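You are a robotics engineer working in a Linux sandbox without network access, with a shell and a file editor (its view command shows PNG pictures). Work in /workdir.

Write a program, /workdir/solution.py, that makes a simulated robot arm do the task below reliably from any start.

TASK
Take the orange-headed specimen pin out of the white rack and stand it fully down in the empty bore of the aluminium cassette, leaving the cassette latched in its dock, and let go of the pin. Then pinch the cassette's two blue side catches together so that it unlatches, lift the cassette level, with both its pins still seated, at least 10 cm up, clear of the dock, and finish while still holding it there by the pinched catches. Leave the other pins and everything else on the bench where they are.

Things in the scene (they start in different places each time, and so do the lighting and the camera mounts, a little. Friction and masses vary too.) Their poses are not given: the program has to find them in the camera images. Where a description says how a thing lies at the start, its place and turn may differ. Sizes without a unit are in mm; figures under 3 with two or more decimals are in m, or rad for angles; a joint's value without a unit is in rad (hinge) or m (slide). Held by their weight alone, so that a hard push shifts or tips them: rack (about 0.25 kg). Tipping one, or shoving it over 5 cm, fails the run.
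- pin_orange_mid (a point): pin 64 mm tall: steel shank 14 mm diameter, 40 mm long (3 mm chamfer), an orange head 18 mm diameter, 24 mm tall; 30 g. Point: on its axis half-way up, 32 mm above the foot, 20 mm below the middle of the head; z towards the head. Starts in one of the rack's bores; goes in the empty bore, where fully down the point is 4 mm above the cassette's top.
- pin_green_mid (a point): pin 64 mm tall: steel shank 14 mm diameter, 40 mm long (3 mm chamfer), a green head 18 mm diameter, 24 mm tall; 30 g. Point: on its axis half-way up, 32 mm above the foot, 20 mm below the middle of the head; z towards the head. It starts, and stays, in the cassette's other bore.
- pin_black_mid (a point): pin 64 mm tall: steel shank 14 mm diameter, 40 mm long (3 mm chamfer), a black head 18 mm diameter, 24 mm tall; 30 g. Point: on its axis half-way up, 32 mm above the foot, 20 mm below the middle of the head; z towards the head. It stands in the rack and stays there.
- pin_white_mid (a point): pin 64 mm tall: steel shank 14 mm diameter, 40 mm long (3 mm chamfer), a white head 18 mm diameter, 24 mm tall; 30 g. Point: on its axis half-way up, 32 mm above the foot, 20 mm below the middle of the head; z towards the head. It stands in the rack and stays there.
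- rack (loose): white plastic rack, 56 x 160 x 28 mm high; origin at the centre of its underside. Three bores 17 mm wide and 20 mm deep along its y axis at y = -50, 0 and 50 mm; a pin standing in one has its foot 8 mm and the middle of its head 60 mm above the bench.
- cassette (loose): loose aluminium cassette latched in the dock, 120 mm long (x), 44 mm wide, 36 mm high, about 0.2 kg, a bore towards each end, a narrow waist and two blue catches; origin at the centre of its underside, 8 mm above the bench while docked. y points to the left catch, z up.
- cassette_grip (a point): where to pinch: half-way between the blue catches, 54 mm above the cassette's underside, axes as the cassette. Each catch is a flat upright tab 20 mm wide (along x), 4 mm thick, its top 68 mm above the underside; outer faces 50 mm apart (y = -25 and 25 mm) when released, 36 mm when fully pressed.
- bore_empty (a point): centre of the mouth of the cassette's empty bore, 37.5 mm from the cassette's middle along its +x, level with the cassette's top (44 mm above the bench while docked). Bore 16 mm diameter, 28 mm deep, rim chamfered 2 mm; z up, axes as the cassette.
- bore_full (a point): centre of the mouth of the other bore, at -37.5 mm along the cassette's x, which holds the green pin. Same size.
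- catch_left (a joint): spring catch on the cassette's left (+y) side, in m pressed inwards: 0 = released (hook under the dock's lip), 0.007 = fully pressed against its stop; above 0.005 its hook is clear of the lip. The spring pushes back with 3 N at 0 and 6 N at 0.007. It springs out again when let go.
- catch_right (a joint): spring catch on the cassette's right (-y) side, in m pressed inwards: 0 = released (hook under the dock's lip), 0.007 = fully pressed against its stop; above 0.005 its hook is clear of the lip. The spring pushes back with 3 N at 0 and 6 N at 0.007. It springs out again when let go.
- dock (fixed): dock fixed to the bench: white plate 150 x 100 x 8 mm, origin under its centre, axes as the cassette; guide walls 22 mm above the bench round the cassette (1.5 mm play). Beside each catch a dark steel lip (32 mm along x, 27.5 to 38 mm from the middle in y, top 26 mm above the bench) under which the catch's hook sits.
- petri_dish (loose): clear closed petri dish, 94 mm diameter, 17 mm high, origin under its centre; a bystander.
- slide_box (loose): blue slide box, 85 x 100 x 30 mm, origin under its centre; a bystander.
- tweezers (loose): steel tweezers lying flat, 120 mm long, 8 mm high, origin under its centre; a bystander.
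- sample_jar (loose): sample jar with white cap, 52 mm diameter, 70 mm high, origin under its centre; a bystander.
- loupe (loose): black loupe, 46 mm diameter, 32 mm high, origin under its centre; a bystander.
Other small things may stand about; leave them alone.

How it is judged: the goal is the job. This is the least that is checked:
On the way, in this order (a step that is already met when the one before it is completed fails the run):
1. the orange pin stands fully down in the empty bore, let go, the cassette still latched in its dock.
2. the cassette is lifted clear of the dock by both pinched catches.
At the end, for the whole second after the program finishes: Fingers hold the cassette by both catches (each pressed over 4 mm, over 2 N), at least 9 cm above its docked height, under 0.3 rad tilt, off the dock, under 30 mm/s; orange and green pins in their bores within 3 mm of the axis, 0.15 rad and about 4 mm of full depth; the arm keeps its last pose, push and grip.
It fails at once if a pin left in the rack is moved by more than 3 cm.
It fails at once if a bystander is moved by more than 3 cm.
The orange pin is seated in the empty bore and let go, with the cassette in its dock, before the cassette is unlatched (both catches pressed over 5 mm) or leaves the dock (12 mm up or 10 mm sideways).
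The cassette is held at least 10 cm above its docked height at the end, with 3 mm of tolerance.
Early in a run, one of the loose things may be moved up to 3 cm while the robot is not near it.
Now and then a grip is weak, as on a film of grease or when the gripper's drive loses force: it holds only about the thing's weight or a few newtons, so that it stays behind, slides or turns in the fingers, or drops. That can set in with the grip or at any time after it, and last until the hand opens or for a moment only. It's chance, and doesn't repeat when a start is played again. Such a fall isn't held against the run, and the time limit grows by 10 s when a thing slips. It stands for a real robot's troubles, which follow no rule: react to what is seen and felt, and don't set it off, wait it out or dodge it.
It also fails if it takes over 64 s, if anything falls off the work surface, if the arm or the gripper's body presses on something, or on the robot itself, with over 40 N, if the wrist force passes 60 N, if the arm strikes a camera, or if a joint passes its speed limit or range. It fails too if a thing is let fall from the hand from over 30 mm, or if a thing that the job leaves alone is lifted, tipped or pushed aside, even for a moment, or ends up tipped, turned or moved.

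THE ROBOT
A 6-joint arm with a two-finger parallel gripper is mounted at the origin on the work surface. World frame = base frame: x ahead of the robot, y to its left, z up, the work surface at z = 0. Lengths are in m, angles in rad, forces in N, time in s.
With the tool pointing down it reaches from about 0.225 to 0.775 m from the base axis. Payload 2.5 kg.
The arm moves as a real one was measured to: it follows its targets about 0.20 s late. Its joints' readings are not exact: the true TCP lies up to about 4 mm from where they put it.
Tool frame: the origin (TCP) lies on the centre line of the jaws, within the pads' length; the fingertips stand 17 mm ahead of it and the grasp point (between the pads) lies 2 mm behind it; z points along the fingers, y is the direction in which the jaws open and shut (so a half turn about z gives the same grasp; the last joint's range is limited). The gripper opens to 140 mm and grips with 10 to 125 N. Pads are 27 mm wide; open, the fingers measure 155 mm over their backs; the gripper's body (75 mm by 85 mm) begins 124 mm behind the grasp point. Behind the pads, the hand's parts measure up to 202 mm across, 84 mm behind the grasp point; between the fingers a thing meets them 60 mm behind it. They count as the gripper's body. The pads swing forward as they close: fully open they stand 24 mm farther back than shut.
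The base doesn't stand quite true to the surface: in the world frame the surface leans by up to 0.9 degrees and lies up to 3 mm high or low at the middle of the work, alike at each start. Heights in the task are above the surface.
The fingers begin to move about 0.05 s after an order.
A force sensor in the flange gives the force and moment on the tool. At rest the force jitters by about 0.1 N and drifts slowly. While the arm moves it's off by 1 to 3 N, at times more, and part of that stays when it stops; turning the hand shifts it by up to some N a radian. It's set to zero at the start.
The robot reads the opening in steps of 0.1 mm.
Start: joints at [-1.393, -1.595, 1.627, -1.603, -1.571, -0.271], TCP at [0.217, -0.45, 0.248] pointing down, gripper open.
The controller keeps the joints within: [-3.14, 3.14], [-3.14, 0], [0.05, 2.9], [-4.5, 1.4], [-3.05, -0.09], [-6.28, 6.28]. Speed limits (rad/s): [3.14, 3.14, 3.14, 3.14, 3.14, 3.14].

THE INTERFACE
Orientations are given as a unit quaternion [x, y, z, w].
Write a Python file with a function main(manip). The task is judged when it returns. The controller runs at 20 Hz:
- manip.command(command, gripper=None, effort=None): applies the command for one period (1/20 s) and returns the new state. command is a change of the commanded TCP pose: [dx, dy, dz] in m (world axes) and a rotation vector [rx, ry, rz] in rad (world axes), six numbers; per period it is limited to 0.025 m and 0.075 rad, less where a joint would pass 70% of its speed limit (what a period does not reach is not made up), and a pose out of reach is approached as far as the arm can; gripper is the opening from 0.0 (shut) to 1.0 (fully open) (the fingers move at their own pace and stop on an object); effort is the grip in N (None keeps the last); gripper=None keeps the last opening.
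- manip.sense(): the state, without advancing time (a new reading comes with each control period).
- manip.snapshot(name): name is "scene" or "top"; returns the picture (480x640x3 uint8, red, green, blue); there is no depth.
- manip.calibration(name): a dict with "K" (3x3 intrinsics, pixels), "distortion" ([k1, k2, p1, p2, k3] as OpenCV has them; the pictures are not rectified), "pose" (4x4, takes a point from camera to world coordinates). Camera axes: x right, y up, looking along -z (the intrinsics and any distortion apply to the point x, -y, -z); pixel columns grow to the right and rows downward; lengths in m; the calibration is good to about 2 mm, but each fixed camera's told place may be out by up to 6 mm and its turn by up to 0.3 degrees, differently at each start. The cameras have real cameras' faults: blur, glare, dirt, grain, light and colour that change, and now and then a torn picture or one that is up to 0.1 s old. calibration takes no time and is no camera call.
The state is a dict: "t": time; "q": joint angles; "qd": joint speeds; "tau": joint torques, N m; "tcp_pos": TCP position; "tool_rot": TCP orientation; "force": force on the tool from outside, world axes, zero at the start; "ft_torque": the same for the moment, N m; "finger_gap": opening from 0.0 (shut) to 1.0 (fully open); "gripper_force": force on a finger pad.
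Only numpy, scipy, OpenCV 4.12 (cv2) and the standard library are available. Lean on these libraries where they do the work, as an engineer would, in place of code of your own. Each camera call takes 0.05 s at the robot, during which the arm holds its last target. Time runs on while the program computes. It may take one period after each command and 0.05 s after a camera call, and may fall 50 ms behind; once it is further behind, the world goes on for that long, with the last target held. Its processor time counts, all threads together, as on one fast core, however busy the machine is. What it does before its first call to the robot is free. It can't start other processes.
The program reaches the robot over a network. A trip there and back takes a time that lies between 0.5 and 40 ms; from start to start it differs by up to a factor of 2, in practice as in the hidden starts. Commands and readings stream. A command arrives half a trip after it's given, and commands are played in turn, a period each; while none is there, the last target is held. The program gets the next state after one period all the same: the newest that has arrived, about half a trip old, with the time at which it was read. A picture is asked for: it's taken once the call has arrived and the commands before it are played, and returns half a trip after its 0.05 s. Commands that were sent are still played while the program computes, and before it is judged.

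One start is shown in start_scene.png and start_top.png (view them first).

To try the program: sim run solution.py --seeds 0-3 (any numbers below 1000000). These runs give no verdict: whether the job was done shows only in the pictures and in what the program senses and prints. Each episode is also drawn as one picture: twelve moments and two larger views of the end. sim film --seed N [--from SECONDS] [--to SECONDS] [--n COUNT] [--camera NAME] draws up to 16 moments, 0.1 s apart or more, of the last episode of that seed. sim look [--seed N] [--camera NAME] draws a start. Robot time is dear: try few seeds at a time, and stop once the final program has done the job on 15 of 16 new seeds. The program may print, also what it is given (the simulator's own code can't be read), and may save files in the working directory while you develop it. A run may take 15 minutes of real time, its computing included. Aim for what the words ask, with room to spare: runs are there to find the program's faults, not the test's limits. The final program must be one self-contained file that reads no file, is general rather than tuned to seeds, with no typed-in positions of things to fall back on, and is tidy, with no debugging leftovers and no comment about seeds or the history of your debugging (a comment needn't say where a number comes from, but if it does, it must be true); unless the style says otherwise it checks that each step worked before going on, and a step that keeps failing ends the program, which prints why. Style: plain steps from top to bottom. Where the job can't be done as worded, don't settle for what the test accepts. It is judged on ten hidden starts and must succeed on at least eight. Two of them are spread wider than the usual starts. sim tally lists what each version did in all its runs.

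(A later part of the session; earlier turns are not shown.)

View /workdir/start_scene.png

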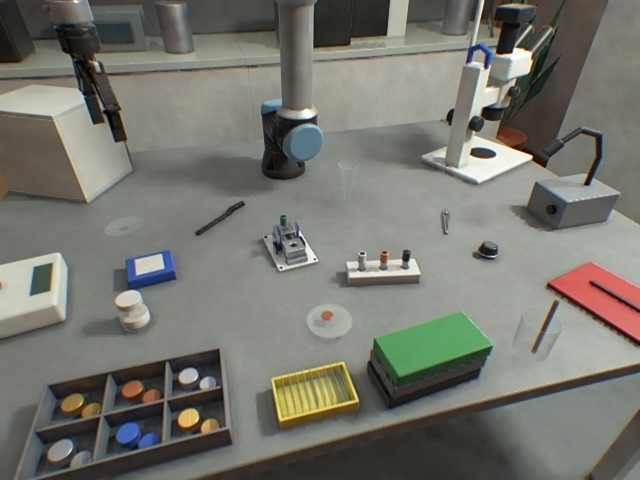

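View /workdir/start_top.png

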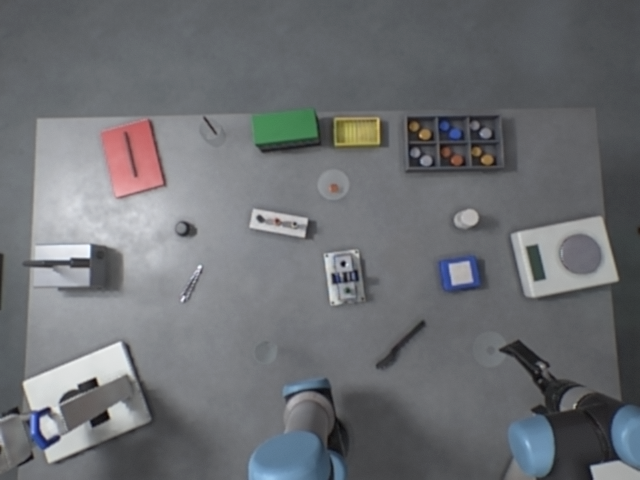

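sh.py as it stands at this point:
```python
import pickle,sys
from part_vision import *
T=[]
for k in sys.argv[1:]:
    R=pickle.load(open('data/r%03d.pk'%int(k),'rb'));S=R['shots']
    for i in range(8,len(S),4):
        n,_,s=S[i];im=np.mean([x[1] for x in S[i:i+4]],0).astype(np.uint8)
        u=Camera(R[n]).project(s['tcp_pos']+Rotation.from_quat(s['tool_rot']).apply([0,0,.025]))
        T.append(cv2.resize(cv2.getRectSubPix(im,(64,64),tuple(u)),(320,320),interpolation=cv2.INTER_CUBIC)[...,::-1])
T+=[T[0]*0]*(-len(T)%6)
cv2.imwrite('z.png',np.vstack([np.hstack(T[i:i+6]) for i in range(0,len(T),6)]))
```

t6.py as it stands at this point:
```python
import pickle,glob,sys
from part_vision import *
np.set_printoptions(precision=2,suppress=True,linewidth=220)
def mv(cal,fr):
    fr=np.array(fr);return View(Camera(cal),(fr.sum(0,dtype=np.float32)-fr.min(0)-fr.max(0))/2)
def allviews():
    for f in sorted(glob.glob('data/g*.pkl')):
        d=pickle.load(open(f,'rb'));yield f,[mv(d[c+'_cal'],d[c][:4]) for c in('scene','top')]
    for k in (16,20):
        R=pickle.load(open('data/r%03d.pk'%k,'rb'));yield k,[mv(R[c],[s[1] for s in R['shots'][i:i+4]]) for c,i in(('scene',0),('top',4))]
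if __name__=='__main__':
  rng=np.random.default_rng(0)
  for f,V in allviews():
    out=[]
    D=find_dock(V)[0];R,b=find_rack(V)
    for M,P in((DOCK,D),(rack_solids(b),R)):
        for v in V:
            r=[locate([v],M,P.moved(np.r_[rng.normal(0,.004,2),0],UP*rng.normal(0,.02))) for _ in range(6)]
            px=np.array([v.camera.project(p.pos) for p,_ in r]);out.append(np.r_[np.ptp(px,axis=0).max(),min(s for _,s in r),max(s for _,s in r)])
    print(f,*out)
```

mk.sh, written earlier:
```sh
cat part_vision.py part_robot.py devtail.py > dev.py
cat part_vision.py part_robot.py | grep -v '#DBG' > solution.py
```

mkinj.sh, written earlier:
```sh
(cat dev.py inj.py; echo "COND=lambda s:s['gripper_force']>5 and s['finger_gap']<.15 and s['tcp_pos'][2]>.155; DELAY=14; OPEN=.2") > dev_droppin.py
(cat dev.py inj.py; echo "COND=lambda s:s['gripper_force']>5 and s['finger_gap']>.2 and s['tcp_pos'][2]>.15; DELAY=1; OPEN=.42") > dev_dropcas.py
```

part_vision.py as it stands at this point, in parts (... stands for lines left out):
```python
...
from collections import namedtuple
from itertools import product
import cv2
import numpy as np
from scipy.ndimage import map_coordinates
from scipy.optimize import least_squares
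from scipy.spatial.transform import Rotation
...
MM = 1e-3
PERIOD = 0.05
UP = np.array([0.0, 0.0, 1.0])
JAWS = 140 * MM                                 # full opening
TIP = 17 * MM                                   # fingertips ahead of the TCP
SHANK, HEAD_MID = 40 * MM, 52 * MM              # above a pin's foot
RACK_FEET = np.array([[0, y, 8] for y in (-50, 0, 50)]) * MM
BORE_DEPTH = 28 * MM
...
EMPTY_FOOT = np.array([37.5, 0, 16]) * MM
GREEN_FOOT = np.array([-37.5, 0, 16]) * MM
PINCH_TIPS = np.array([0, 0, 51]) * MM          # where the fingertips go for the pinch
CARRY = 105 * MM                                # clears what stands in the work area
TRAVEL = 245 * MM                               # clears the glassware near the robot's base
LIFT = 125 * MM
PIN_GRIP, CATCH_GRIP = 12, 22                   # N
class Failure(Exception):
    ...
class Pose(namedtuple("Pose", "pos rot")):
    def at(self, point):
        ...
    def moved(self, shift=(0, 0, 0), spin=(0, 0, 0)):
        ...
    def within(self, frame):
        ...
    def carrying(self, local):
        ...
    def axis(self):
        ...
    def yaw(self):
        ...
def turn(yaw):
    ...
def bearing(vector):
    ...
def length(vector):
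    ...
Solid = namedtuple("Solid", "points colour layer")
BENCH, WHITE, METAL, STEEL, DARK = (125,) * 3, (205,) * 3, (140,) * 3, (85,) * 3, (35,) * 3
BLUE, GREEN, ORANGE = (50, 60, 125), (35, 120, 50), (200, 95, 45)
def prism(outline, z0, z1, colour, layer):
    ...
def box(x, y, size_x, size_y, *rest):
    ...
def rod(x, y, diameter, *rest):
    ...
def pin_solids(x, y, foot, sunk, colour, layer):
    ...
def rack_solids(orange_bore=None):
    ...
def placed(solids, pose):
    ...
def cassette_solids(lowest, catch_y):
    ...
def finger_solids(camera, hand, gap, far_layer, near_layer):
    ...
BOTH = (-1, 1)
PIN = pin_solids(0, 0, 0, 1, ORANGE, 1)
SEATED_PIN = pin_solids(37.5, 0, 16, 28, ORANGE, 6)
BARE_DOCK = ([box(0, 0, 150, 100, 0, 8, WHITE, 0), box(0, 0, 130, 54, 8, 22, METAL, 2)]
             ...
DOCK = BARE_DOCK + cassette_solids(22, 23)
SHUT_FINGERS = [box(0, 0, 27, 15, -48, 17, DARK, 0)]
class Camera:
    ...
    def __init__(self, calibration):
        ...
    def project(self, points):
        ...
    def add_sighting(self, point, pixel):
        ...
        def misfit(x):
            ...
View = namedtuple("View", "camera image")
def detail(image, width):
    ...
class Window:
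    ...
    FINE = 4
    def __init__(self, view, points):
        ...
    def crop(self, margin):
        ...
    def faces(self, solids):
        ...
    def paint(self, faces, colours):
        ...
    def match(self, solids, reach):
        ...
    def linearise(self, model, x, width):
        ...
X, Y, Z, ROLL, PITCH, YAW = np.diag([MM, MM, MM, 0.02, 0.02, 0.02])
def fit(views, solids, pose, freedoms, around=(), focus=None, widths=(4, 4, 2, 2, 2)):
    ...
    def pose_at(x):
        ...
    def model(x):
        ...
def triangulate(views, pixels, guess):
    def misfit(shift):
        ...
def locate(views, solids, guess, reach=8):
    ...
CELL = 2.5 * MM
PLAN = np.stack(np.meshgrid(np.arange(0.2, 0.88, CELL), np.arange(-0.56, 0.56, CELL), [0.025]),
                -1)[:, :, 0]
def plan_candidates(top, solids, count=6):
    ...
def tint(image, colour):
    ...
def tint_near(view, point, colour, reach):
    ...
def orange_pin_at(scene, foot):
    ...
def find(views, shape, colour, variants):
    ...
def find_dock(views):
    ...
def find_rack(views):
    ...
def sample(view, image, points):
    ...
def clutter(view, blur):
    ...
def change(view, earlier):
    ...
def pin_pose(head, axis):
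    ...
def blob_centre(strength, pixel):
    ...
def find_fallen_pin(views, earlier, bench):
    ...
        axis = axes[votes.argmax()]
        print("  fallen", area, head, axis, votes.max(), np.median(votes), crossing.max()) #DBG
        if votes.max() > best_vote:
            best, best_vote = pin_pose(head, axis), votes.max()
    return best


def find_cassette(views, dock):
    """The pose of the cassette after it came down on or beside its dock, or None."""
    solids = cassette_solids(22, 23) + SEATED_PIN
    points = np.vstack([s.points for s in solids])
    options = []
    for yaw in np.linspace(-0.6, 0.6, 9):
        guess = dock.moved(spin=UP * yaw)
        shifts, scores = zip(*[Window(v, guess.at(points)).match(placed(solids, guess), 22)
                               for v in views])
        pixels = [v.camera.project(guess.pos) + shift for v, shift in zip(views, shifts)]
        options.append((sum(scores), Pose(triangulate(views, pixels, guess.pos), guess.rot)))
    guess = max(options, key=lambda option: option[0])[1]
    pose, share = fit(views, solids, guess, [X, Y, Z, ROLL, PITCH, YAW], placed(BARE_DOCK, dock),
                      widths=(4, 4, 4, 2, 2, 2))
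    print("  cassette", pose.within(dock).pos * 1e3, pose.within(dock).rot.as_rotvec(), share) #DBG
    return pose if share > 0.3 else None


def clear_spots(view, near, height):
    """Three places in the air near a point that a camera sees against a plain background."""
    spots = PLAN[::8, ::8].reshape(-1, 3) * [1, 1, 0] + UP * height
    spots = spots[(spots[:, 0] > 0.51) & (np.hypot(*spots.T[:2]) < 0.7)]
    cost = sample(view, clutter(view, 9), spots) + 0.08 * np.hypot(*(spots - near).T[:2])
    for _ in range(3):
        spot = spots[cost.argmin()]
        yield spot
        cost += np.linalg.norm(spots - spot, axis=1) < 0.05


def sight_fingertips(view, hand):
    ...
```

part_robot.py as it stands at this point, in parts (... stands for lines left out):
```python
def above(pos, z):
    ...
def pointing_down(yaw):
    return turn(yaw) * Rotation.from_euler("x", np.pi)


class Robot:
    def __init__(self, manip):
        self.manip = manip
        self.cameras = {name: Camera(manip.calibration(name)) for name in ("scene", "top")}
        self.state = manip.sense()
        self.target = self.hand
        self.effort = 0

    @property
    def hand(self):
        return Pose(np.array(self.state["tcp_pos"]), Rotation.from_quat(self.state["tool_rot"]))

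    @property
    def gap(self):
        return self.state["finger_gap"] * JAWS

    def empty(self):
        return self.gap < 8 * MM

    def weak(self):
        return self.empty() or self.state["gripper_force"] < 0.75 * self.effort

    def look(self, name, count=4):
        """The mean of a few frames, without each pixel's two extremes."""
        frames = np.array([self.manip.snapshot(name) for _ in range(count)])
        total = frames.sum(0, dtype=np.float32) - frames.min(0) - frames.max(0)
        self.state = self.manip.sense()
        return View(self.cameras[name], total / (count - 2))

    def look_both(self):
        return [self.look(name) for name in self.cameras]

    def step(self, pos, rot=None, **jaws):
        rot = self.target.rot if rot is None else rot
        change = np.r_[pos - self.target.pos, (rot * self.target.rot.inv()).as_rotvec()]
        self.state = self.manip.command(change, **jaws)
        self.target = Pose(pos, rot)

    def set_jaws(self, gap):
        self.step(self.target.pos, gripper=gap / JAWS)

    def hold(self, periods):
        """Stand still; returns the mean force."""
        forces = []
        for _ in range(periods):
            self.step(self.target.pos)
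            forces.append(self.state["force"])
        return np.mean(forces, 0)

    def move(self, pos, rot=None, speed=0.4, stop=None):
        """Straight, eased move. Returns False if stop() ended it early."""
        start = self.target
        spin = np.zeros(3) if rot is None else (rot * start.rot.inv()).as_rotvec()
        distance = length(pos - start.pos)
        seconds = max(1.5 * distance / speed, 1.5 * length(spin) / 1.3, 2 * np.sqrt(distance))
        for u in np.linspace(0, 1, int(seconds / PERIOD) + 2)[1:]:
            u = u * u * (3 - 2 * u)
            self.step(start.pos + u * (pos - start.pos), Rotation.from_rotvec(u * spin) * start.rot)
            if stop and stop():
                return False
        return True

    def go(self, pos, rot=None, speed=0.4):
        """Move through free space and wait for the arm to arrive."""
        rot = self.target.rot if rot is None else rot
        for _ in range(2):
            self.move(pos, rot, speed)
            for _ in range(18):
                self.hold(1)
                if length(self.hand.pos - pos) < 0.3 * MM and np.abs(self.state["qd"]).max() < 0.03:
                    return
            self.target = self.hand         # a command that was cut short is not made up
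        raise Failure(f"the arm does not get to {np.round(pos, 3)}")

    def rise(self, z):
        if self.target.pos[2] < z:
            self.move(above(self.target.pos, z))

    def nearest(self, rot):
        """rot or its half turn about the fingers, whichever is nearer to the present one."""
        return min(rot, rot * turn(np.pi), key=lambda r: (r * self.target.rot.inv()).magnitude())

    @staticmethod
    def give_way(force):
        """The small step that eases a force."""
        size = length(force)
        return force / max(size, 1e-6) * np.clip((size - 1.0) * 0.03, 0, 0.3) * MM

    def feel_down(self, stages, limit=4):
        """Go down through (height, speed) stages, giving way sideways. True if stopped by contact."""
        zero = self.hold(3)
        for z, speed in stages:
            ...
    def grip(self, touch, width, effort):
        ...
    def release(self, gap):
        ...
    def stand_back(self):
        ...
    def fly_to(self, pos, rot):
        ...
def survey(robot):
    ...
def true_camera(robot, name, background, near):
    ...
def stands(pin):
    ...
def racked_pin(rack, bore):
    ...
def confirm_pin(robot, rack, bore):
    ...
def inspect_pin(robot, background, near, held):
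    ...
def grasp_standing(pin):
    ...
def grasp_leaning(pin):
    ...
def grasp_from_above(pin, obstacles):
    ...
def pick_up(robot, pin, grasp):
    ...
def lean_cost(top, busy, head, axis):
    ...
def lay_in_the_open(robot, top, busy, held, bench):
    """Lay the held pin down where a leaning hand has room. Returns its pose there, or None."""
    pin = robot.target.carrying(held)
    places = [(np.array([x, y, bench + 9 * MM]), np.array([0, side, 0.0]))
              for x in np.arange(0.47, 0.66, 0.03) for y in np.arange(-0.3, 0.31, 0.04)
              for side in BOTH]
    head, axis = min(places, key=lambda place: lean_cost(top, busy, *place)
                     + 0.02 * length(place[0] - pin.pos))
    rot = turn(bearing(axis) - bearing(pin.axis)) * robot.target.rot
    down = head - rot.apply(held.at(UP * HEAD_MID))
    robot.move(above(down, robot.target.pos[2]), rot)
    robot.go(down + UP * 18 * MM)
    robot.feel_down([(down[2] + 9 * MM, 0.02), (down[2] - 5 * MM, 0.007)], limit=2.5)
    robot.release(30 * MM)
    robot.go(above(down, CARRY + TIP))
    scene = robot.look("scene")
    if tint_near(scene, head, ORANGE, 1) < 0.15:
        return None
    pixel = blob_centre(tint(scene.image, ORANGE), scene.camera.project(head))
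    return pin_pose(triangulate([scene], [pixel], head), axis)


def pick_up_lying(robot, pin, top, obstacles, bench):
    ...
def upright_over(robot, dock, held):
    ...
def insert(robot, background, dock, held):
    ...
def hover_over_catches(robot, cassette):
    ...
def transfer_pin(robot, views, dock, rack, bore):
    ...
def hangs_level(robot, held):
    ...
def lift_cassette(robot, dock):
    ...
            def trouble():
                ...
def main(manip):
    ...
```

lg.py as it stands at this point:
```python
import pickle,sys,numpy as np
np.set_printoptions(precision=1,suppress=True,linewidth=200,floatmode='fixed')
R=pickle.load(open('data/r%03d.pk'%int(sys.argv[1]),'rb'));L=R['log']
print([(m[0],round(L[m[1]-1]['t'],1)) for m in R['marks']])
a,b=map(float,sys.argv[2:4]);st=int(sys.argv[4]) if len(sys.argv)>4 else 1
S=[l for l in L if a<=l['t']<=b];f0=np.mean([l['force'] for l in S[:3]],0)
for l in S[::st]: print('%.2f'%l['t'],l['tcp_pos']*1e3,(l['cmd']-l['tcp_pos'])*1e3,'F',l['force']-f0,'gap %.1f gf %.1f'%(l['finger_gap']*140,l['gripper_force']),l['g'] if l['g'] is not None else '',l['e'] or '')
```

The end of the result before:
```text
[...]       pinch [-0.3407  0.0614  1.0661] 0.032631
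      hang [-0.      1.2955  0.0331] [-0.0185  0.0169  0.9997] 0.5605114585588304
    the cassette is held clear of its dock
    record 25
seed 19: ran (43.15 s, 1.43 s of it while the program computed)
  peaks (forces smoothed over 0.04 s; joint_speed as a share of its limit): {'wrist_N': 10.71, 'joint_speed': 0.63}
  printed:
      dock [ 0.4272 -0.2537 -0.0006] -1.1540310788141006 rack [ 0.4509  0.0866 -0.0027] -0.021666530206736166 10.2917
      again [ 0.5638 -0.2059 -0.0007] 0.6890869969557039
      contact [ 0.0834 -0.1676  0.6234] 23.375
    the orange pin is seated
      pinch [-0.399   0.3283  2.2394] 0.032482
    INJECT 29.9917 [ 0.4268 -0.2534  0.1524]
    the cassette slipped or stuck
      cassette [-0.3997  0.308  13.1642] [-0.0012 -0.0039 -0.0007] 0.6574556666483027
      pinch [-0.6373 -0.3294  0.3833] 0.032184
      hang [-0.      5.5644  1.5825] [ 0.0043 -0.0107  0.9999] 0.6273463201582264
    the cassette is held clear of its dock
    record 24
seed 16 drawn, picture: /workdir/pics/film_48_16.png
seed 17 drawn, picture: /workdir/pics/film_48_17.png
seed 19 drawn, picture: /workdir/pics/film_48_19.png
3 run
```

```bash
cd /workdir; python3 sh.py 26 24; python3 lg.py 26 36.5 40 3; python3 lg.py 22 40 52 6 | cut -c1-90; python3 - <<'E'
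import pickle,numpy as np
np.set_printoptions(precision=2,suppress=True)
for l in pickle.load(open('data/r022.pk','rb'))['log'][-200::15]:print(l['t'],l['q'],l['qd'])
E
```

View /workdir/pics/film_48_16.png

View /workdir/pics/film_45_14.png

```text
[]
36.52 [ 475.3 -274.2  128.0] [ 0.0 -0.8 -6.2] F [-0.0 -0.2 -0.3] gap 67.9 gf 0.0  
36.67 [ 475.4 -274.8  124.7] [ -0.0  -3.4 -26.5] F [0.4 0.2 0.5] gap 67.9 gf 0.0  
36.83 [ 475.7 -277.0  109.3] [ -0.2  -4.3 -34.6] F [-0.1  0.2 -0.2] gap 67.9 gf 0.0  
36.98 [ 475.7 -279.8   87.4] [ -0.1  -2.4 -19.0] F [-0.3 -0.2 -1.8] gap 67.9 gf 0.0  
37.12 [ 475.5 -281.4   73.7] [ 0.1 -0.7 -5.2] F [ 0.3  0.1 -0.4] gap 67.9 gf 0.0  
37.27 [ 475.5 -281.9   69.7] [ 0.1 -0.2 -1.2] F [-0.0 -0.2 -0.6] gap 67.9 gf 0.0  
37.42 [ 475.5 -282.1   68.7] [ 0.0 -0.0 -0.3] F [ 0.3 -0.1 -0.5] gap 67.9 gf 0.0  
37.58 [ 475.5 -282.1   68.5] [ 0.0 -0.0 -0.1] F [ 0.2 -0.5 -0.4] gap 67.9 gf 0.0  
37.73 [ 475.8 -281.9   68.5] [-0.2 -0.2 -0.1] F [-0.4 -0.4  2.0] gap 56.8 gf 3.8 0.3785714285714285 10
37.88 [ 475.8 -282.1   68.9] [-0.3  0.1 -0.1] F [-0.7  2.0  8.2] gap 51.3 gf 8.2 0.34642857142857136 10
38.02 [ 475.9 -282.2   69.3] [-0.5  0.4  0.2] F [-0.8  1.5  7.6] gap 49.9 gf 8.7 0.31428571428571417 10
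38.17 [ 475.9 -282.1   69.7] [-0.5  0.4  0.3] F [0.1 0.6 5.5] gap 49.0 gf 8.7 0.28214285714285703 10
38.33 [ 475.7 -282.0   70.1] [-0.3  0.3  0.2] F [ 1.0 -0.8  1.6] gap 48.4 gf 8.8 0.24999999999999986 10
38.48 [ 475.5 -281.8   70.3] [-0.1  0.2  0.1] F [ 0.3 -1.1 -0.3] gap 48.3 gf 8.8 0.2178571428571427 10
38.62 [ 475.5 -281.8   70.4] [-0.1  0.1 -0.0] F [ 0.2 -0.1  1.8] gap 47.4 gf 13.6 0.0 14.8
38.77 [ 475.6 -281.8   70.7] [-0.2  0.2 -0.1] F [-0.5  0.4  4.4] gap 46.0 gf 19.9 0.0 22.0
38.92 [ 475.6 -281.8   70.8] [-0.2  0.2  0.0] F [-0.7  0.3  3.0] gap 45.6 gf 19.4 0.0 22
39.08 [ 475.4 -281.6   70.8] [-0.1  0.0  0.1] F [ 0.6  1.7 -0.1] gap 57.4 gf 1.6  
39.23 [ 475.4 -281.6   70.8] [-0.0  0.0  0.0] F [-0.2 -0.2 -0.9] gap 67.9 gf 0.0  
39.38 [ 475.3 -281.6   71.0] [ 0.1 -0.0 14.2] F [ 0.2 -0.0 -1.1] gap 67.9 gf 0.0  
39.52 [ 475.2 -281.4   78.6] [ 0.2 -0.2 42.1] F [-0.1 -0.1 -2.2] gap 67.9 gf 0.0  
39.67 [ 475.6 -281.7  103.2] [-0.2  0.1 62.4] F [ 0.4  0.6 -2.8] gap 67.9 gf 0.0  
39.83 [ 476.2 -282.3  141.5] [-0.8  0.7 67.1] F [-0.5 -0.3 -2.2] gap 67.9 gf 0.0  
39.98 [ 476.5 -282.7  184.1] [-1.1  1.1 54.3] F [-0.3  0.0 -0.5] gap 67.9 gf 0.0  
[]
40.04 [470.1  63.8  23.9] [ 0.0 -0.0 -1.2] F [0.1 0.1 0.0] gap 29.9 gf 0.0  
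40.34 [470.1  63.8  22.3] [ 0.0 -0.0 -1.1] F [0.1 0.3 0.1] gap 29.9 gf 0.0  
40.64 [470.3  63.8  21.2] [-0.1  0.0  0.7] F [-2.9  2.7  9.1] gap 29.9 gf 4.5  
40.94 [470.2  63.8  22.1] [ 0.0 -0.0  0.9] F [ 0.4  0.5 -0.2] gap 29.9 gf 0.0  
41.24 [470.2  63.8  22.9] [-0.0 -0.0  0.1] F [ 0.3  0.5 -0.3] gap 20.0 gf 0.0 0.1285714285
41.54 [470.2  63.8  22.9] [-0.0 -0.0 -0.0] F [ 0.2  0.6 -0.5] gap 17.0 gf 10.6 0.0 10.8
41.84 [470.2  63.8  22.9] [-0.0 -0.0 -0.0] F [ 0.4  0.5 -0.3] gap 17.0 gf 11.7 0.0 12
42.14 [470.0  63.7  29.1] [ 0.2  0.0 28.5] F [-0.4 -0.3 -2.0] gap 17.0 gf 11.7  
42.44 [470.6  63.9  72.7] [-0.4 -0.1 38.6] F [ 0.6  0.6 -1.1] gap 17.0 gf 11.7  
42.74 [470.7  63.6 114.5] [  3.6 -13.3  10.3] F [-0.2  0.5 -1.1] gap 17.0 gf 11.7  
43.04 [479.9  30.7 128.1] [ 18.9 -61.2  16.2] F [-1.6  1.6 -2.2] gap 17.0 gf 11.7  
43.34 [505.8 -54.2 147.4] [ 21.0 -69.1  19.2] F [-0.3  0.5 -2.2] gap 17.0 gf 11.7  
43.64 [ 530.7 -134.4  168.0] [  6.6 -23.6   7.0] F [ 1.7 -0.8  0.2] gap 17.0 gf 11.7  
43.94 [ 536.9 -156.7  174.4] [ 0.4 -1.3  0.6] F [-0.0  1.3 -1.2] gap 17.0 gf 11.7  
44.24 [ 537.3 -157.9  174.9] [-0.0 -0.0  0.1] F [-0.2  1.5 -0.7] gap 17.0 gf 11.7  
44.54 [ 537.4 -158.1  174.9] [-0.1  0.1  0.1] F [ 0.3  1.4 -0.7] gap 17.0 gf 11.7  
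44.84 [ 537.5 -158.2  174.8] [-0.2  0.2  0.2] F [-0.0  1.0 -0.2] gap 17.0 gf 11.7  
45.14 [ 537.6 -158.2  174.7] [-0.2  0.2  0.3] F [ 0.6  0.9 -0.1] gap 17.0 gf 11.7  
45.44 [ 537.5 -158.2  174.4] [-0.2  0.3  0.6] F [-0.6 -0.4 -0.4] gap 17.0 gf 11.7  
45.74 [ 537.3 -158.3  174.2] [-0.0  0.3  0.8] F [0.6 0.3 0.1] gap 17.0 gf 11.7  
46.04 [ 530.5 -178.1  174.6] [ 6.8 20.1  0.4] F [0.8 1.2 1.4] gap 17.0 gf 11.7  
46.34 [ 492.7 -255.6  174.6] [44.6 97.6  0.4] F [ 0.6 -0.6 -0.1] gap 17.0 gf 11.7  
46.64 [ 443.3 -322.0  174.7] [ 94.0 164.1   0.3] F [ 0.5 -0.8  0.2] gap 17.0 gf 11.7  
46.94 [ 397.6 -365.8  174.8] [139.7 207.8   0.2] F [-0.0 -0.6  0.2] gap 17.0 gf 11.7  
47.24 [ 368.7 -387.7  174.9] [168.7 231.1  -0.2] F [-0.5 -1.0  0.2] gap 17.0 gf 11.7  
47.54 [ 359.0 -382.1  172.4] [179.7 270.6  -7.1] F [ 0.0 -1.2  0.5] gap 17.0 gf 11.7  
47.84 [ 347.2 -346.5  163.2] [192.2 263.0  -3.8] F [-0.5 -0.6  0.4] gap 17.0 gf 11.7  
48.14 [ 342.7 -333.7  159.7] [196.7 250.2  -0.3] F [-0.4 -1.2 -0.4] gap 17.0 gf 11.7  
48.44 [ 342.4 -332.8  159.4] [197.0 249.4   0.0] F [-0.1 -1.0 -0.3] gap 17.0 gf 11.7  
48.74 [ 342.4 -332.8  159.4] [198.0 250.6   0.0] F [-0.1 -1.2 -0.3] gap 17.0 gf 11.7  
49.04 [ 338.9 -330.0  159.3] [241.1 297.9   0.1] F [ 0.3 -0.9  0.1] gap 17.0 gf 11.7  
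49.34 [ 318.8 -314.2  159.8] [331.4 371.1  -0.3] F [ 0.1 -1.2 -0.2] gap 17.0 gf 11.7  
49.64 [ 286.4 -284.3  160.6] [428.0 422.3  -1.1] F [-0.6 -0.6 -0.2] gap 17.0 gf 11.7  
49.94 [ 260.6 -252.2  160.6] [475.9 418.1  -1.2] F [-0.7 -0.6 -0.5] gap 17.0 gf 11.7  
50.24 [ 254.6 -242.5  159.7] [481.9 408.4  -0.2] F [ 0.0 -0.8 -0.3] gap 17.0 gf 11.7  
50.54 [ 254.2 -241.8  159.5] [482.3 407.7   0.0] F [-0.3 -0.8 -0.1] gap 17.0 gf 11.7  
40.8417 [ 0.32 -1.18  1.95 -2.04 -2.31  5.15] [-0.   -0.   -0.    0.01  0.    0.  ]
41.5917 [ 0.32 -1.18  1.95 -2.04 -2.31  5.15] [-0.  0. -0.  0.  0. -0.]
42.3417 [ 0.32 -1.23  1.92 -1.95 -2.31  5.15] [ 0.   -0.26 -0.17  0.43 -0.    0.  ]
43.0917 [ 0.15 -1.42  1.89 -1.91 -2.18  4.9 ] [-0.97 -0.43  0.09 -0.48  0.79 -1.26]
43.8417 [-0.52 -1.43  1.65 -1.79 -1.58  4.2 ] [-0.14  0.03 -0.07  0.06  0.14 -0.06]
44.5917 [-0.56 -1.53  1.79 -1.97 -1.52  4.5 ] [-0.05 -0.22  0.35 -0.46  0.08  0.77]
45.3417 [-0.52 -1.67  2.08 -2.42 -1.59  5.32] [ 0.22 -0.07  0.32 -0.64 -0.36  1.34]
46.0917 [-0.38 -1.62  2.21 -2.75 -1.93  6.25] [-0.49 -0.06  0.3  -0.57  0.02  0.29]
46.8417 [-0.83 -1.69  2.43 -3.12 -1.79  6.28] [-0.48 -0.08  0.21 -0.31  0.2  -0.  ]
47.5917 [-0.97 -1.75  2.53 -3.22 -1.72  6.28] [ 0.07 -0.22  0.27 -0.05 -0.01  0.  ]
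48.3417 [-0.94 -1.84  2.64 -3.23 -1.73  6.28] [-0. -0.  0. -0. -0.  0.]
49.0917 [-0.95 -1.88  2.65 -3.21 -1.72  6.28] [-0.1  -0.27  0.1   0.2   0.09  0.  ]
49.8417 [-1.17 -2.49  2.77 -2.67 -1.54  6.28] [-0.33 -1.05  0.07  1.04  0.26  0.  ]
50.5917 [-1.23 -2.69  2.78 -2.47 -1.5   6.28] [-0. -0.  0.  0. -0. -0.]
```

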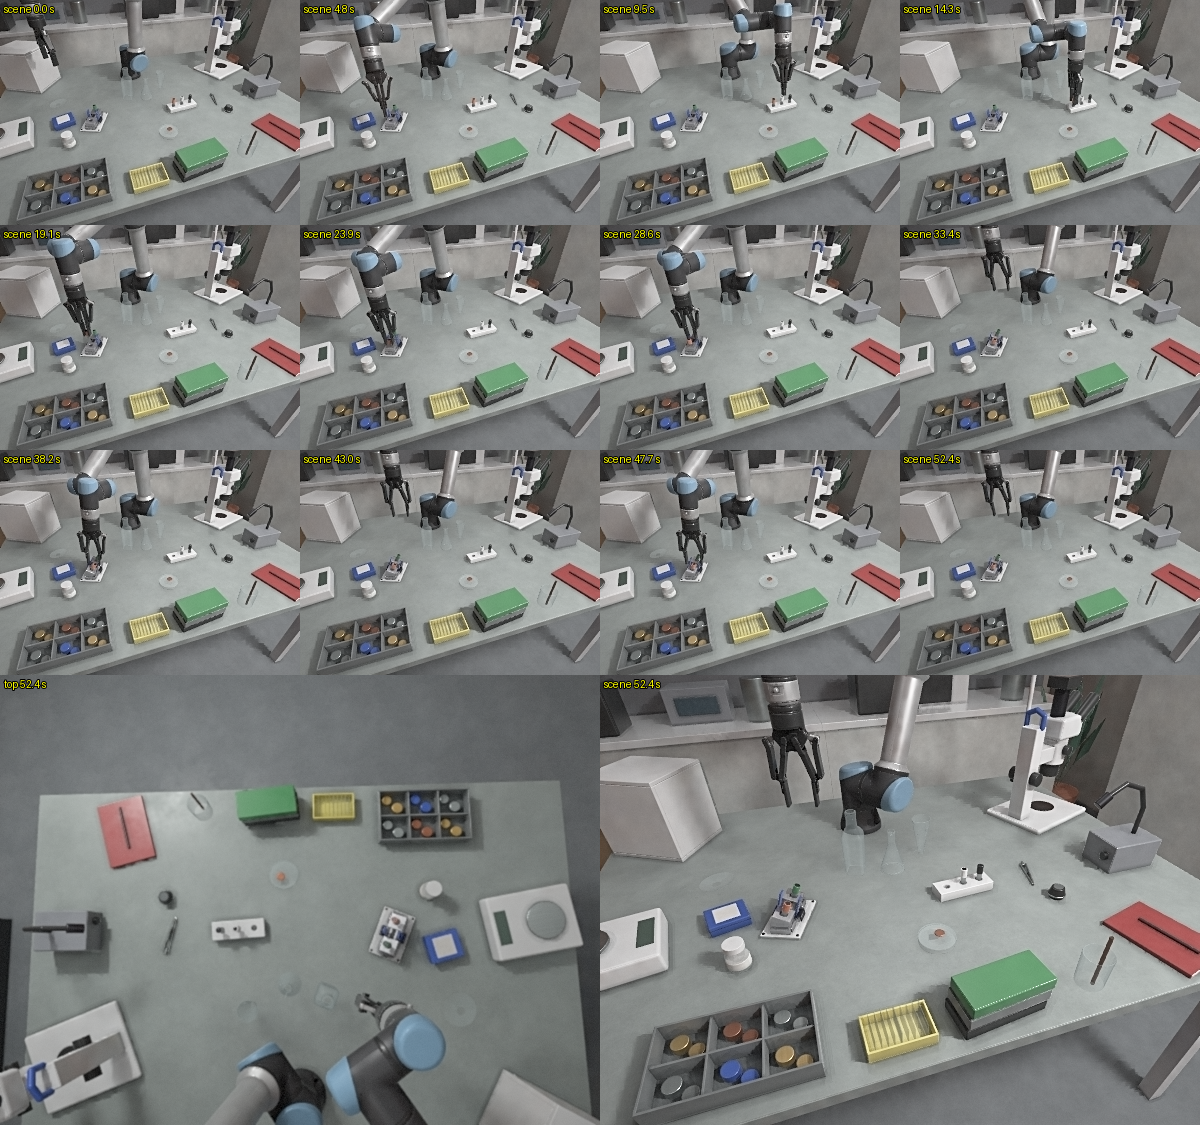

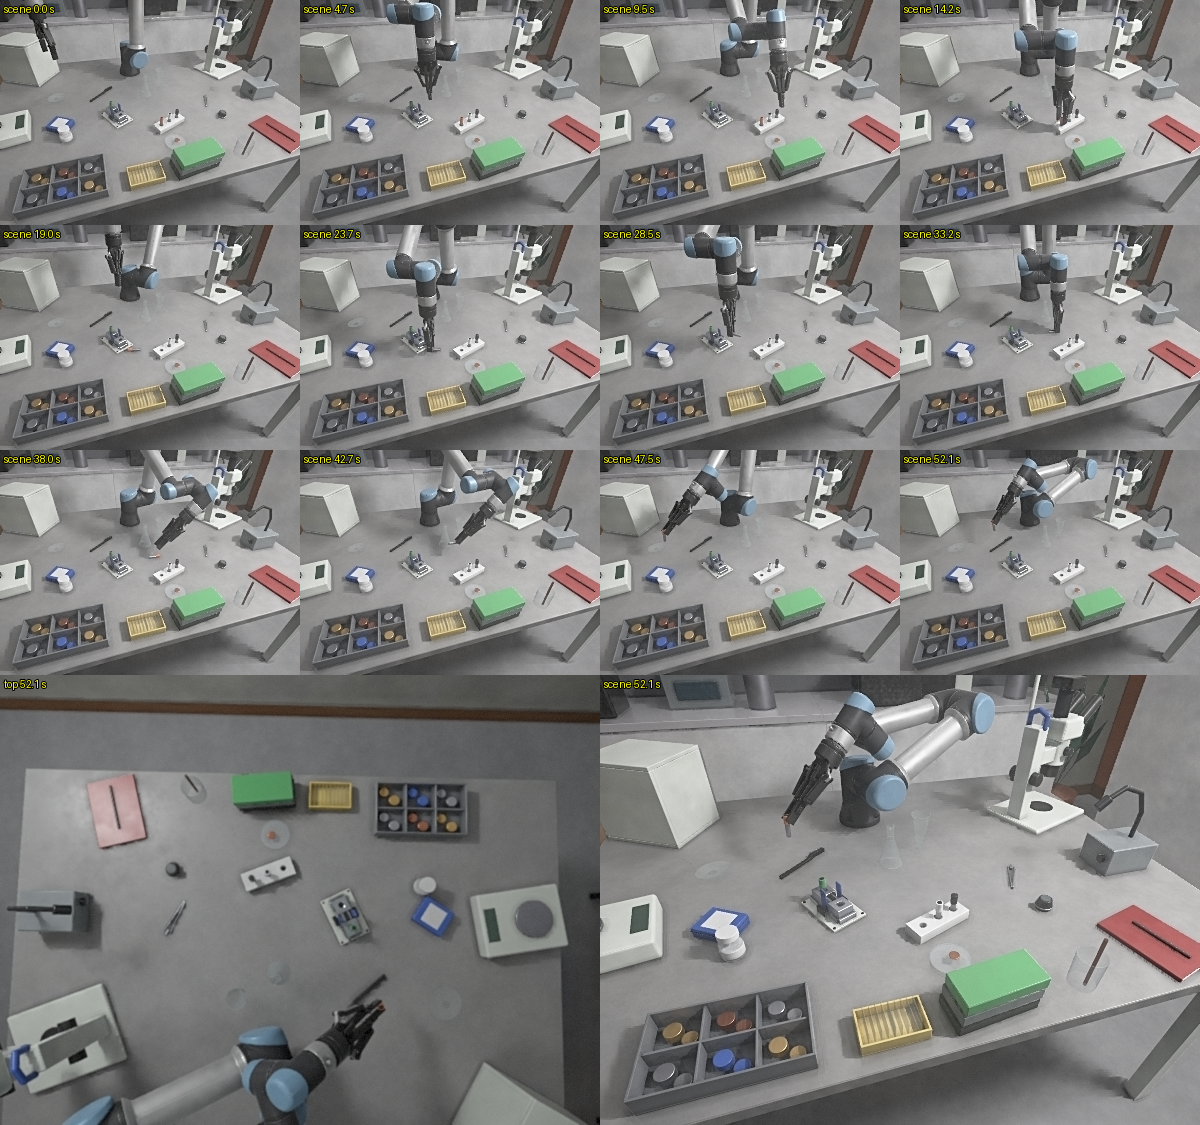

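```bash
cd /workdir; cat > t8.py <<'E'
from t6 import *
R=pickle.load(open('data/r026.pk','rb'));S=R['shots'];print([(s[0],round(s[2]['t'],1)) for s in S[::4]])
row=[]
for i in (0,4,32,36,48,52):
    n=S[i][0];im=np.mean([x[1] for x in S[i:i+4]],0).astype(np.uint8)
    u=Camera(R[n]).project(np.array([.473,-.292,.03]))
    row.append(cv2.resize(cv2.getRectSubPix(im,(90,90),tuple(u)),(630,630),interpolation=cv2.INTER_CUBIC)[...,::-1])
cv2.imwrite('z.png',np.vstack([np.hstack(row[::2]),np.hstack(row[1::2])]))
E
python3 t8.py
```

View /workdir/z.png

```text
[('scene', 0.1), ('top', 0.4), ('scene', 3.8), ('top', 5.7), ('top', 8.3), ('scene', 10.2), ('scene', 13.0), ('scene', 25.1), ('scene', 33.2), ('top', 33.6), ('scene', 41.6), ('top', 42.0), ('scene', 50.0), ('top', 50.4)]
```

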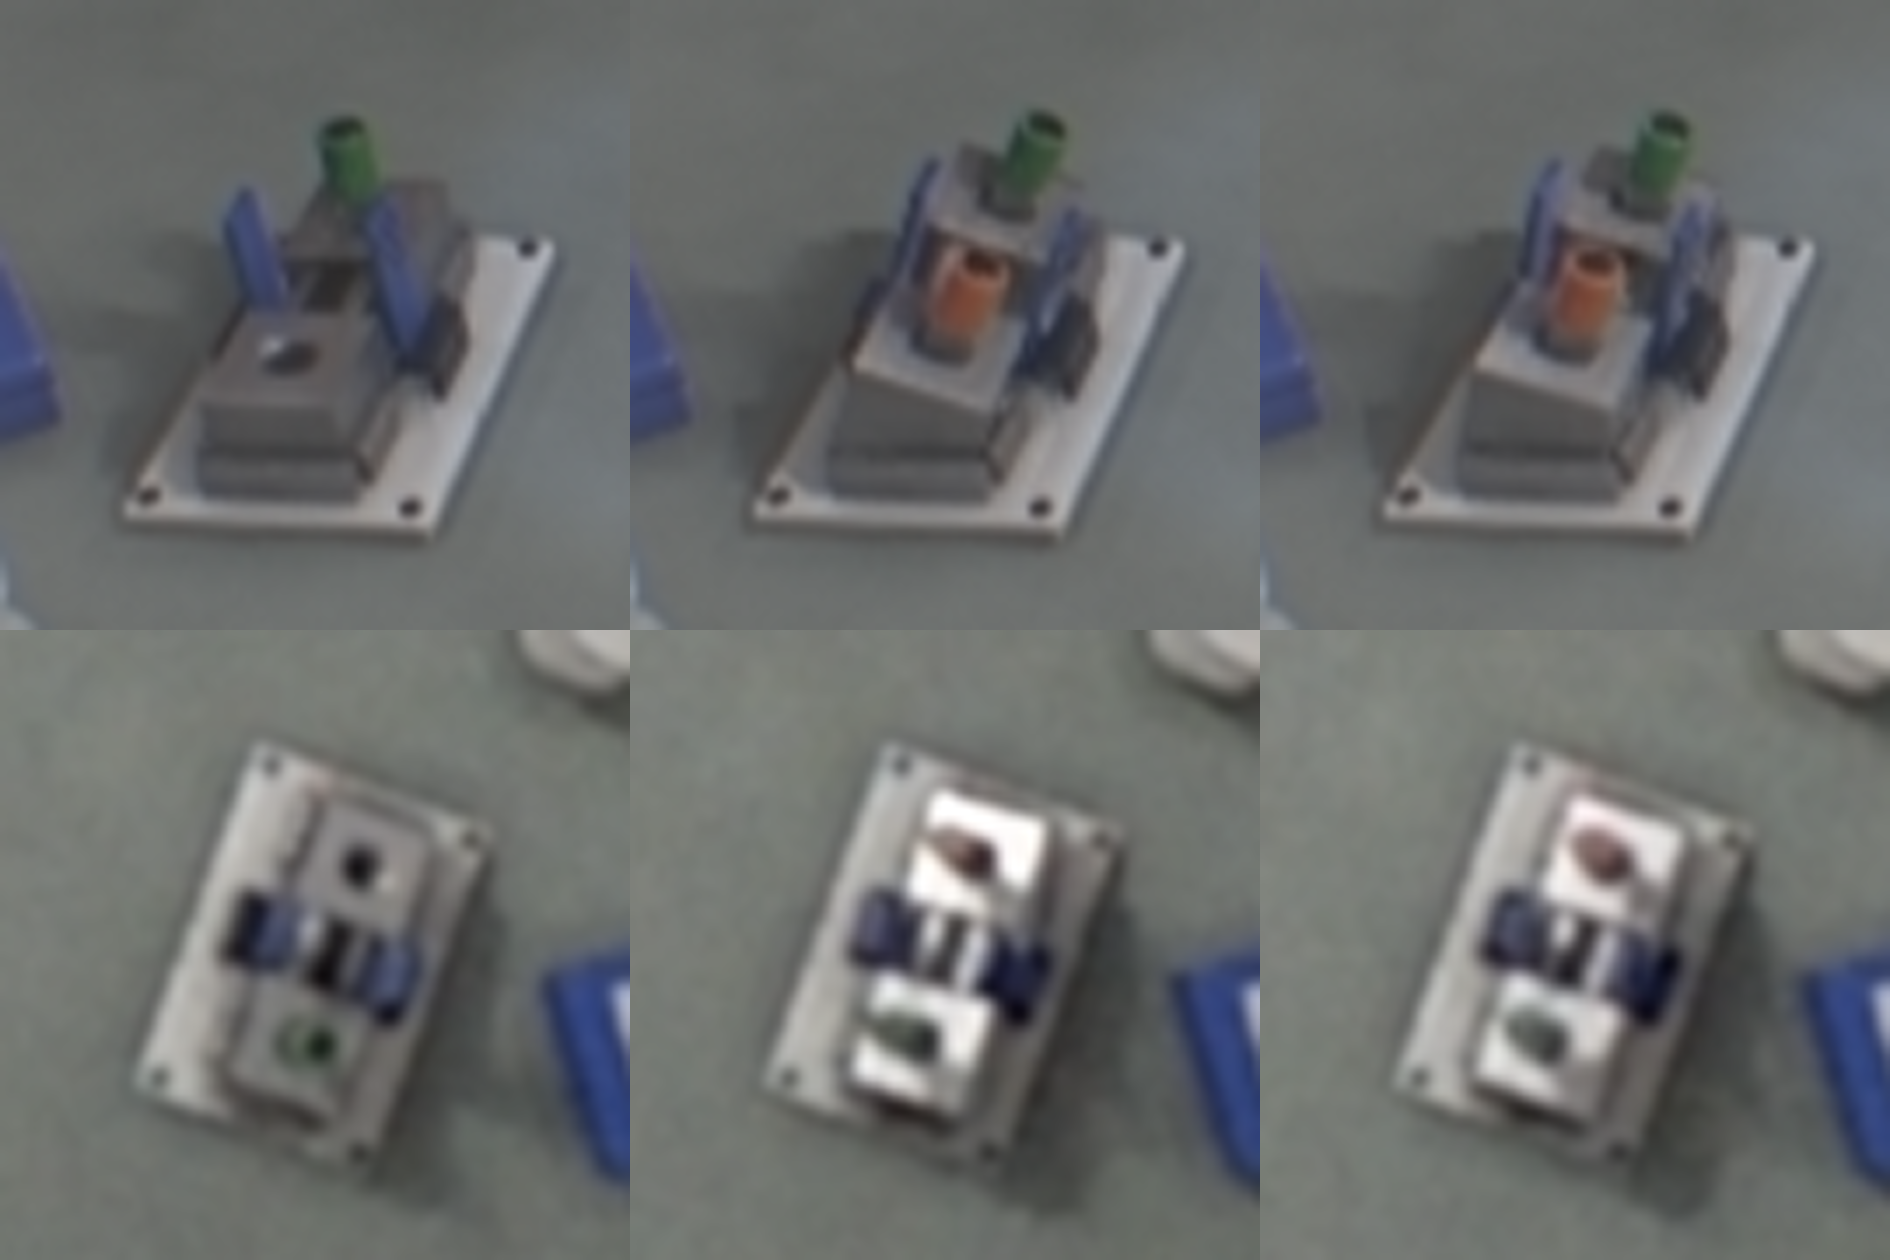

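```bash
cd /workdir; python3 - <<'E'
s=open('part_vision.py').read()
a=s.index("def find_cassette");b=s.index("def clear_spots")
s=s[:a]+'''def find_cassette(views, dock):
    """The pose of the cassette after it came down on or beside its dock, or None.

    It may be turned, or rolled with one catch resting on top of a lip.
    """
    middle = UP * 45 * MM
    solids = placed(cassette_solids(22, 23) + SEATED_PIN, Pose(-middle, turn(0)))
    points = np.vstack([s.points for s in solids])
    fits = []
    for roll in (0, -0.3, 0.3):
        options = []
        for yaw in (0, -0.2, 0.2, -0.4, 0.4):
            guess = dock.moved(middle, [roll, 0, yaw])
            shifts, scores = zip(*[Window(v, guess.at(points)).match(placed(solids, guess), 18)
                                   for v in views])
            pixels = [v.camera.project(guess.pos) + shift for v, shift in zip(views, shifts)]
            options.append((sum(scores), Pose(triangulate(views, pixels, guess.pos), guess.rot)))
        guess = max(options, key=lambda option: option[0])[1]
        fits.append(fit(views, solids, guess, [X, Y, Z, 2 * ROLL, PITCH, YAW], placed(BARE_DOCK, dock)))
        print("  cassette", fits[-1][0].within(dock).pos * 1e3, fits[-1][0].within(dock).rot.as_rotvec(), fits[-1][1]) #DBG
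    pose, share = max(fits, key=lambda f: f[1])
    return pose.moved(-middle) if share > 0.3 else None


'''+s[b:]
open('part_vision.py','w').write(s)
s=open('part_robot.py').read()
a=s.index("    def nearest");b=s.index("    @staticmethod")
s=s[:a]+'''    def nearest(self, rot):
        """rot or its half turn about the fingers: the nearer, unless that winds up the last joint."""
        def cost(option):
            spin = (self.target.rot.inv() * option).as_rotvec()
            return length(spin) + 10 * max(abs(self.state["q"][5] + spin[2]) - 2.2, 0)

        return min(rot, rot * turn(np.pi), key=cost)

'''+s[b:]
open('part_robot.py','w').write(s)
E
cat > t9.py <<'E'
from t6 import *
import time
for k in (26,25,24):
    R=pickle.load(open('data/r%03d.pk'%k,'rb'));S=R['shots']
    G=lambda i:mv(R[S[i][0]],[s[1] for s in S[i:i+4]])
    V=[G(0),G(4)]
    for i in (8,12,16,20):
        v=G(i);v=View(V[S[i][0]=='top'].camera,v.image);s=S[i+3][2];h=Pose(s['tcp_pos'],Rotation.from_quat(s['tool_rot']))
        v.camera.add_sighting(h.at(UP*TIP),sight_fingertips(v,h))
    D=find_dock(V)[0]
    for i in (32,48) if k==26 else (32,):
        t=time.time();find_cassette([View(V[0].camera,G(i).image),View(V[1].camera,G(i+4).image)],D);print(k,time.time()-t)
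E
OMP_NUM_THREADS=1 python3 t9.py | grep -v tip; sh mk.sh; sh mkinj.sh;  sim run dev_droppin.py --seeds 14 | grep -v ' tip '; sim run dev_dropcas.py --seeds 16,18 | grep -v ' tip '
```

```text
  cassette [-0.58  7.01 46.68] [-0.16 -0.05  0.04] 0.3728557789039969
  cassette [-0.71  7.8  50.88] [-0.47 -0.02  0.03] 0.5950620756011631
  cassette [ 1.71 16.63 13.39] [ 0.3  -0.06  0.05] 0.32749728416014745
26 0.8814270496368408
  cassette [-1.46  6.76 47.29] [-0.2  -0.04  0.  ] 0.41668472890712704
  cassette [-1.21  7.7  51.14] [-0.43 -0.01 -0.  ] 0.614193104228913
  cassette [  8.7  -13.48  40.16] [ 0.26  0.1  -0.23] 0.2702892360788426
26 0.9451541900634766
  cassette [ 0.97 -3.18 59.4 ] [-0.   -0.01 -0.1 ] 0.5381441220048675
  cassette [ 0.58 -2.95 56.9 ] [-0.03 -0.01 -0.11] 0.49082103890464157
  cassette [ 0.41 -3.09 58.55] [ 0.08 -0.01 -0.11] 0.5224815319425449
25 0.9162874221801758
  cassette [-0.66  0.46 58.81] [-0.01 -0.   -0.  ] 0.6559285566827103
  cassette [-0.66  0.44 59.02] [-0.01 -0.   -0.  ] 0.6560502388752332
  cassette [-0.96  0.63 57.84] [ 0.04 -0.01  0.  ] 0.6364328725184285
24 0.9403762817382812
seed 14: ran (52.14 s, 1.39 s of it while the program computed)
  peaks (forces smoothed over 0.04 s; joint_speed as a share of its limit): {'wrist_N': 9.7, 'joint_speed': 0.63}
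  printed:
      dock [ 0.5036 -0.1745 -0.0027] 0.455421031211199 rack [ 0.6301  0.0657 -0.0016] 0.37809094566816925 10.6
      again [-0.2377 -0.3406  0.0002] 0.5687813125906447
    INJECT 16.9 [ 0.6201 -0.0265  0.162 ]
    looking for the orange pin again
      fallen 120 [ 0.5878 -0.1204  0.0087] [-0.4221 -0.9052  0.05  ] 0.053896837 0.0020882122 0.21069989
      lean cost 0.21906106
    giving up: the arm does not get to [ 0.539 -0.083  0.159]
    record 27
seed 14 drawn, picture: /workdir/pics/film_49_14.png
1 run
seed 16: ran (43.89 s, 1.82 s of it while the program computed)
  peaks (forces smoothed over 0.04 s; joint_speed as a share of its limit): {'wrist_N': 9.06, 'joint_speed': 0.63}
  printed:
      dock [ 0.4734 -0.2923 -0.    ] -0.3838287986285777 rack [ 0.4989  0.1819 -0.0012] 0.054703959233393155 10.4333
      again [-0.0948 -0.4422  0.0003] 0.6043667237038755
      contact [-0.0696 -0.1359  1.3509] 23.375
    the orange pin is seated
      pinch [-0.2736  0.2786  2.2798] 0.032333
    INJECT 29.9833 [ 0.4731 -0.2921  0.153 ]
    the cassette slipped or stuck
      cassette [-1.221   6.493  47.3994] [-0.1966 -0.0557  0.003 ] 0.4278661947716037
      cassette [-1.1981  7.5345 51.6106] [-0.4217 -0.0066 -0.0007] 0.6124516068951492
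      cassette [  9.2424 -13.6393  41.0573] [ 0.2176  0.1078 -0.235 ] 0.28666256299379267
      pinch [-0.132   0.4249  2.2011] 0.032333
      hang [-0.      0.922   1.0779] [-0.0004 -0.0003  1.    ] 0.5578833193344338
    the cassette is held clear of its dock
    record 28
seed 18: ran (47.64 s, 1.82 s of it while the program computed)
  peaks (forces smoothed over 0.04 s; joint_speed as a share of its limit): {'wrist_N': 6.75, 'joint_speed': 0.52}
  printed:
      dock [ 0.6733 -0.1128 -0.0024] -0.26279321287760593 rack [ 0.469   0.2758 -0.0021] 0.6279711219320154 12.35
      again [-0.4256 -1.2734 -0.0012] 0.7154323707460478
    weak grip: gripping afresh
      contact [ 0.0728 -0.0611  1.366 ] 26.1833
    the orange pin is seated
      pinch [-0.3071  0.0978  2.3842] 0.032333
    INJECT 32.8 [ 0.6731 -0.1128  0.1506]
    the cassette slipped or stuck
      cassette [-0.8556 -0.8339 58.0117] [-0.0012 -0.0591 -0.0168] 0.6045363862049562
      cassette [-2.0944 -2.6828 57.1458] [-0.1718 -0.0337  0.0745] 0.4888691445612151
      cassette [  1.0554 -20.1557  30.8915] [ 0.3564 -0.0346 -0.127 ] 0.2835330517232475
      pinch [ 0.1299  0.1584 -0.3512] 0.032184
      hang [-0.      0.9915 -1.7874] [ 0.0163 -0.0045  0.9999] 0.3566881934671682
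    the cassette is held clear of its dock
    record 29
seed 16 drawn, picture: /workdir/pics/film_51_16.png
seed 18 drawn, picture: /workdir/pics/film_51_18.png
2 run
```

```bash
cd /workdir; python3 - <<'E'
s=open('part_robot.py').read()
s=s.replace('''        start = self.target
        spin = np.zeros(3) if rot is None else (rot * start.rot.inv()).as_rotvec()
''','''        rot = self.target.rot if rot is None else rot
        twist = (self.target.rot.inv() * rot).as_rotvec()[2]
        if abs(twist) > 0.3 and np.sign(twist) * (self.state["q"][5] + twist) > 5:
            # The last joint would run out of range, so turn the other way round.
            self.move(self.target.pos, self.target.rot * turn(twist / 2 - np.pi * np.sign(twist)))
            self.hold(4)
        start = self.target
        spin = (rot * start.rot.inv()).as_rotvec()
''')
s=s.replace('''    head, axis = min(places, key=lambda place: lean_cost(top, busy, *place)
                     + 0.02 * length(place[0] - pin.pos))
''','''    head, axis = min(places, key=lambda place: lean_cost(top, busy, *place)
                     + 0.03 * length(place[0] - pin.pos) - 0.01 * place[1] @ pin.axis)
''')
open('part_robot.py','w').write(s)
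E
sh mk.sh; sh mkinj.sh;  sim run dev_droppin.py --seeds 14,20,21 | grep -v ' tip '
```

```text
seed 14: ran (60.03 s, 1.79 s of it while the program computed)
  peaks (forces smoothed over 0.04 s; joint_speed as a share of its limit): {'wrist_N': 13.06, 'joint_speed': 0.63}
  printed:
      dock [ 0.5036 -0.1745 -0.0027] 0.45520297703361035 rack [ 0.6303  0.0656 -0.0016] 0.377675770380741 10.6333
      again [-0.4289 -0.2146  0.001 ] 0.5782068074948792
    INJECT 16.9583 [ 0.6202 -0.0266  0.1621]
    looking for the orange pin again
      fallen 125 [ 0.5908 -0.1181  0.0084] [-0.5729 -0.8181  0.05  ] 0.05338222 0.0021311752 0.20276764
      lean cost 0.33381537
      inspect [ 4.6643  0.     -1.8575] [ 0.      0.0912 -0.    ] 0.8867901894416222
      contact [ 0.059  -0.2385  1.6477] 48.9583
    the orange pin is seated
      pinch [-0.3157  0.0254  1.8792] 0.032631
      hang [0.     0.8207 0.9073] [0.007  0.0026 1.    ] 0.5431985133404229
    the cassette is held clear of its dock
    record 32
seed 20: ran (48.25 s, 1.41 s of it while the program computed)
  peaks (forces smoothed over 0.04 s; joint_speed as a share of its limit): {'wrist_N': 7.43, 'joint_speed': 0.62}
  printed:
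      dock [ 0.5365 -0.249  -0.0013] -0.13690604181237437 rack [ 0.4186  0.248  -0.0034] 0.359502209220908 10.3583
      again [-0.035  -0.4904 -0.0008] 0.6019211605336129
    INJECT 16.6667 [0.4387 0.1844 0.162 ]
    looking for the orange pin again
      fallen 80 [0.4791 0.0795 0.008 ] [ 0.3416 -0.9385  0.05  ] 0.07217197 0.0015403538 0.20409392
      lean cost 0.008580622
      inspect [-0.4416 -0.     -6.1634] [0.    0.007 0.   ] 0.6590799573734367
      contact [ 0.006  -0.2526 -1.4537] 37.25
    the orange pin is seated
      pinch [-0.2996  0.143   1.8089] 0.032482
      hang [0.     0.6217 0.9434] [ 0.0184 -0.0032  0.9998] 0.4553846249791932
    the cassette is held clear of its dock
    record 31
seed 21: ran (4.2 s, 0.84 s of it while the program computed)
  peaks (forces smoothed over 0.04 s; joint_speed as a share of its limit): {'wrist_N': 0.02, 'joint_speed': 0.0}
  printed:
    giving up: cannot find the dock
    record 30
seed 14 drawn, picture: /workdir/pics/film_54_14.png
seed 20 drawn, picture: /workdir/pics/film_54_20.png
3 run
```

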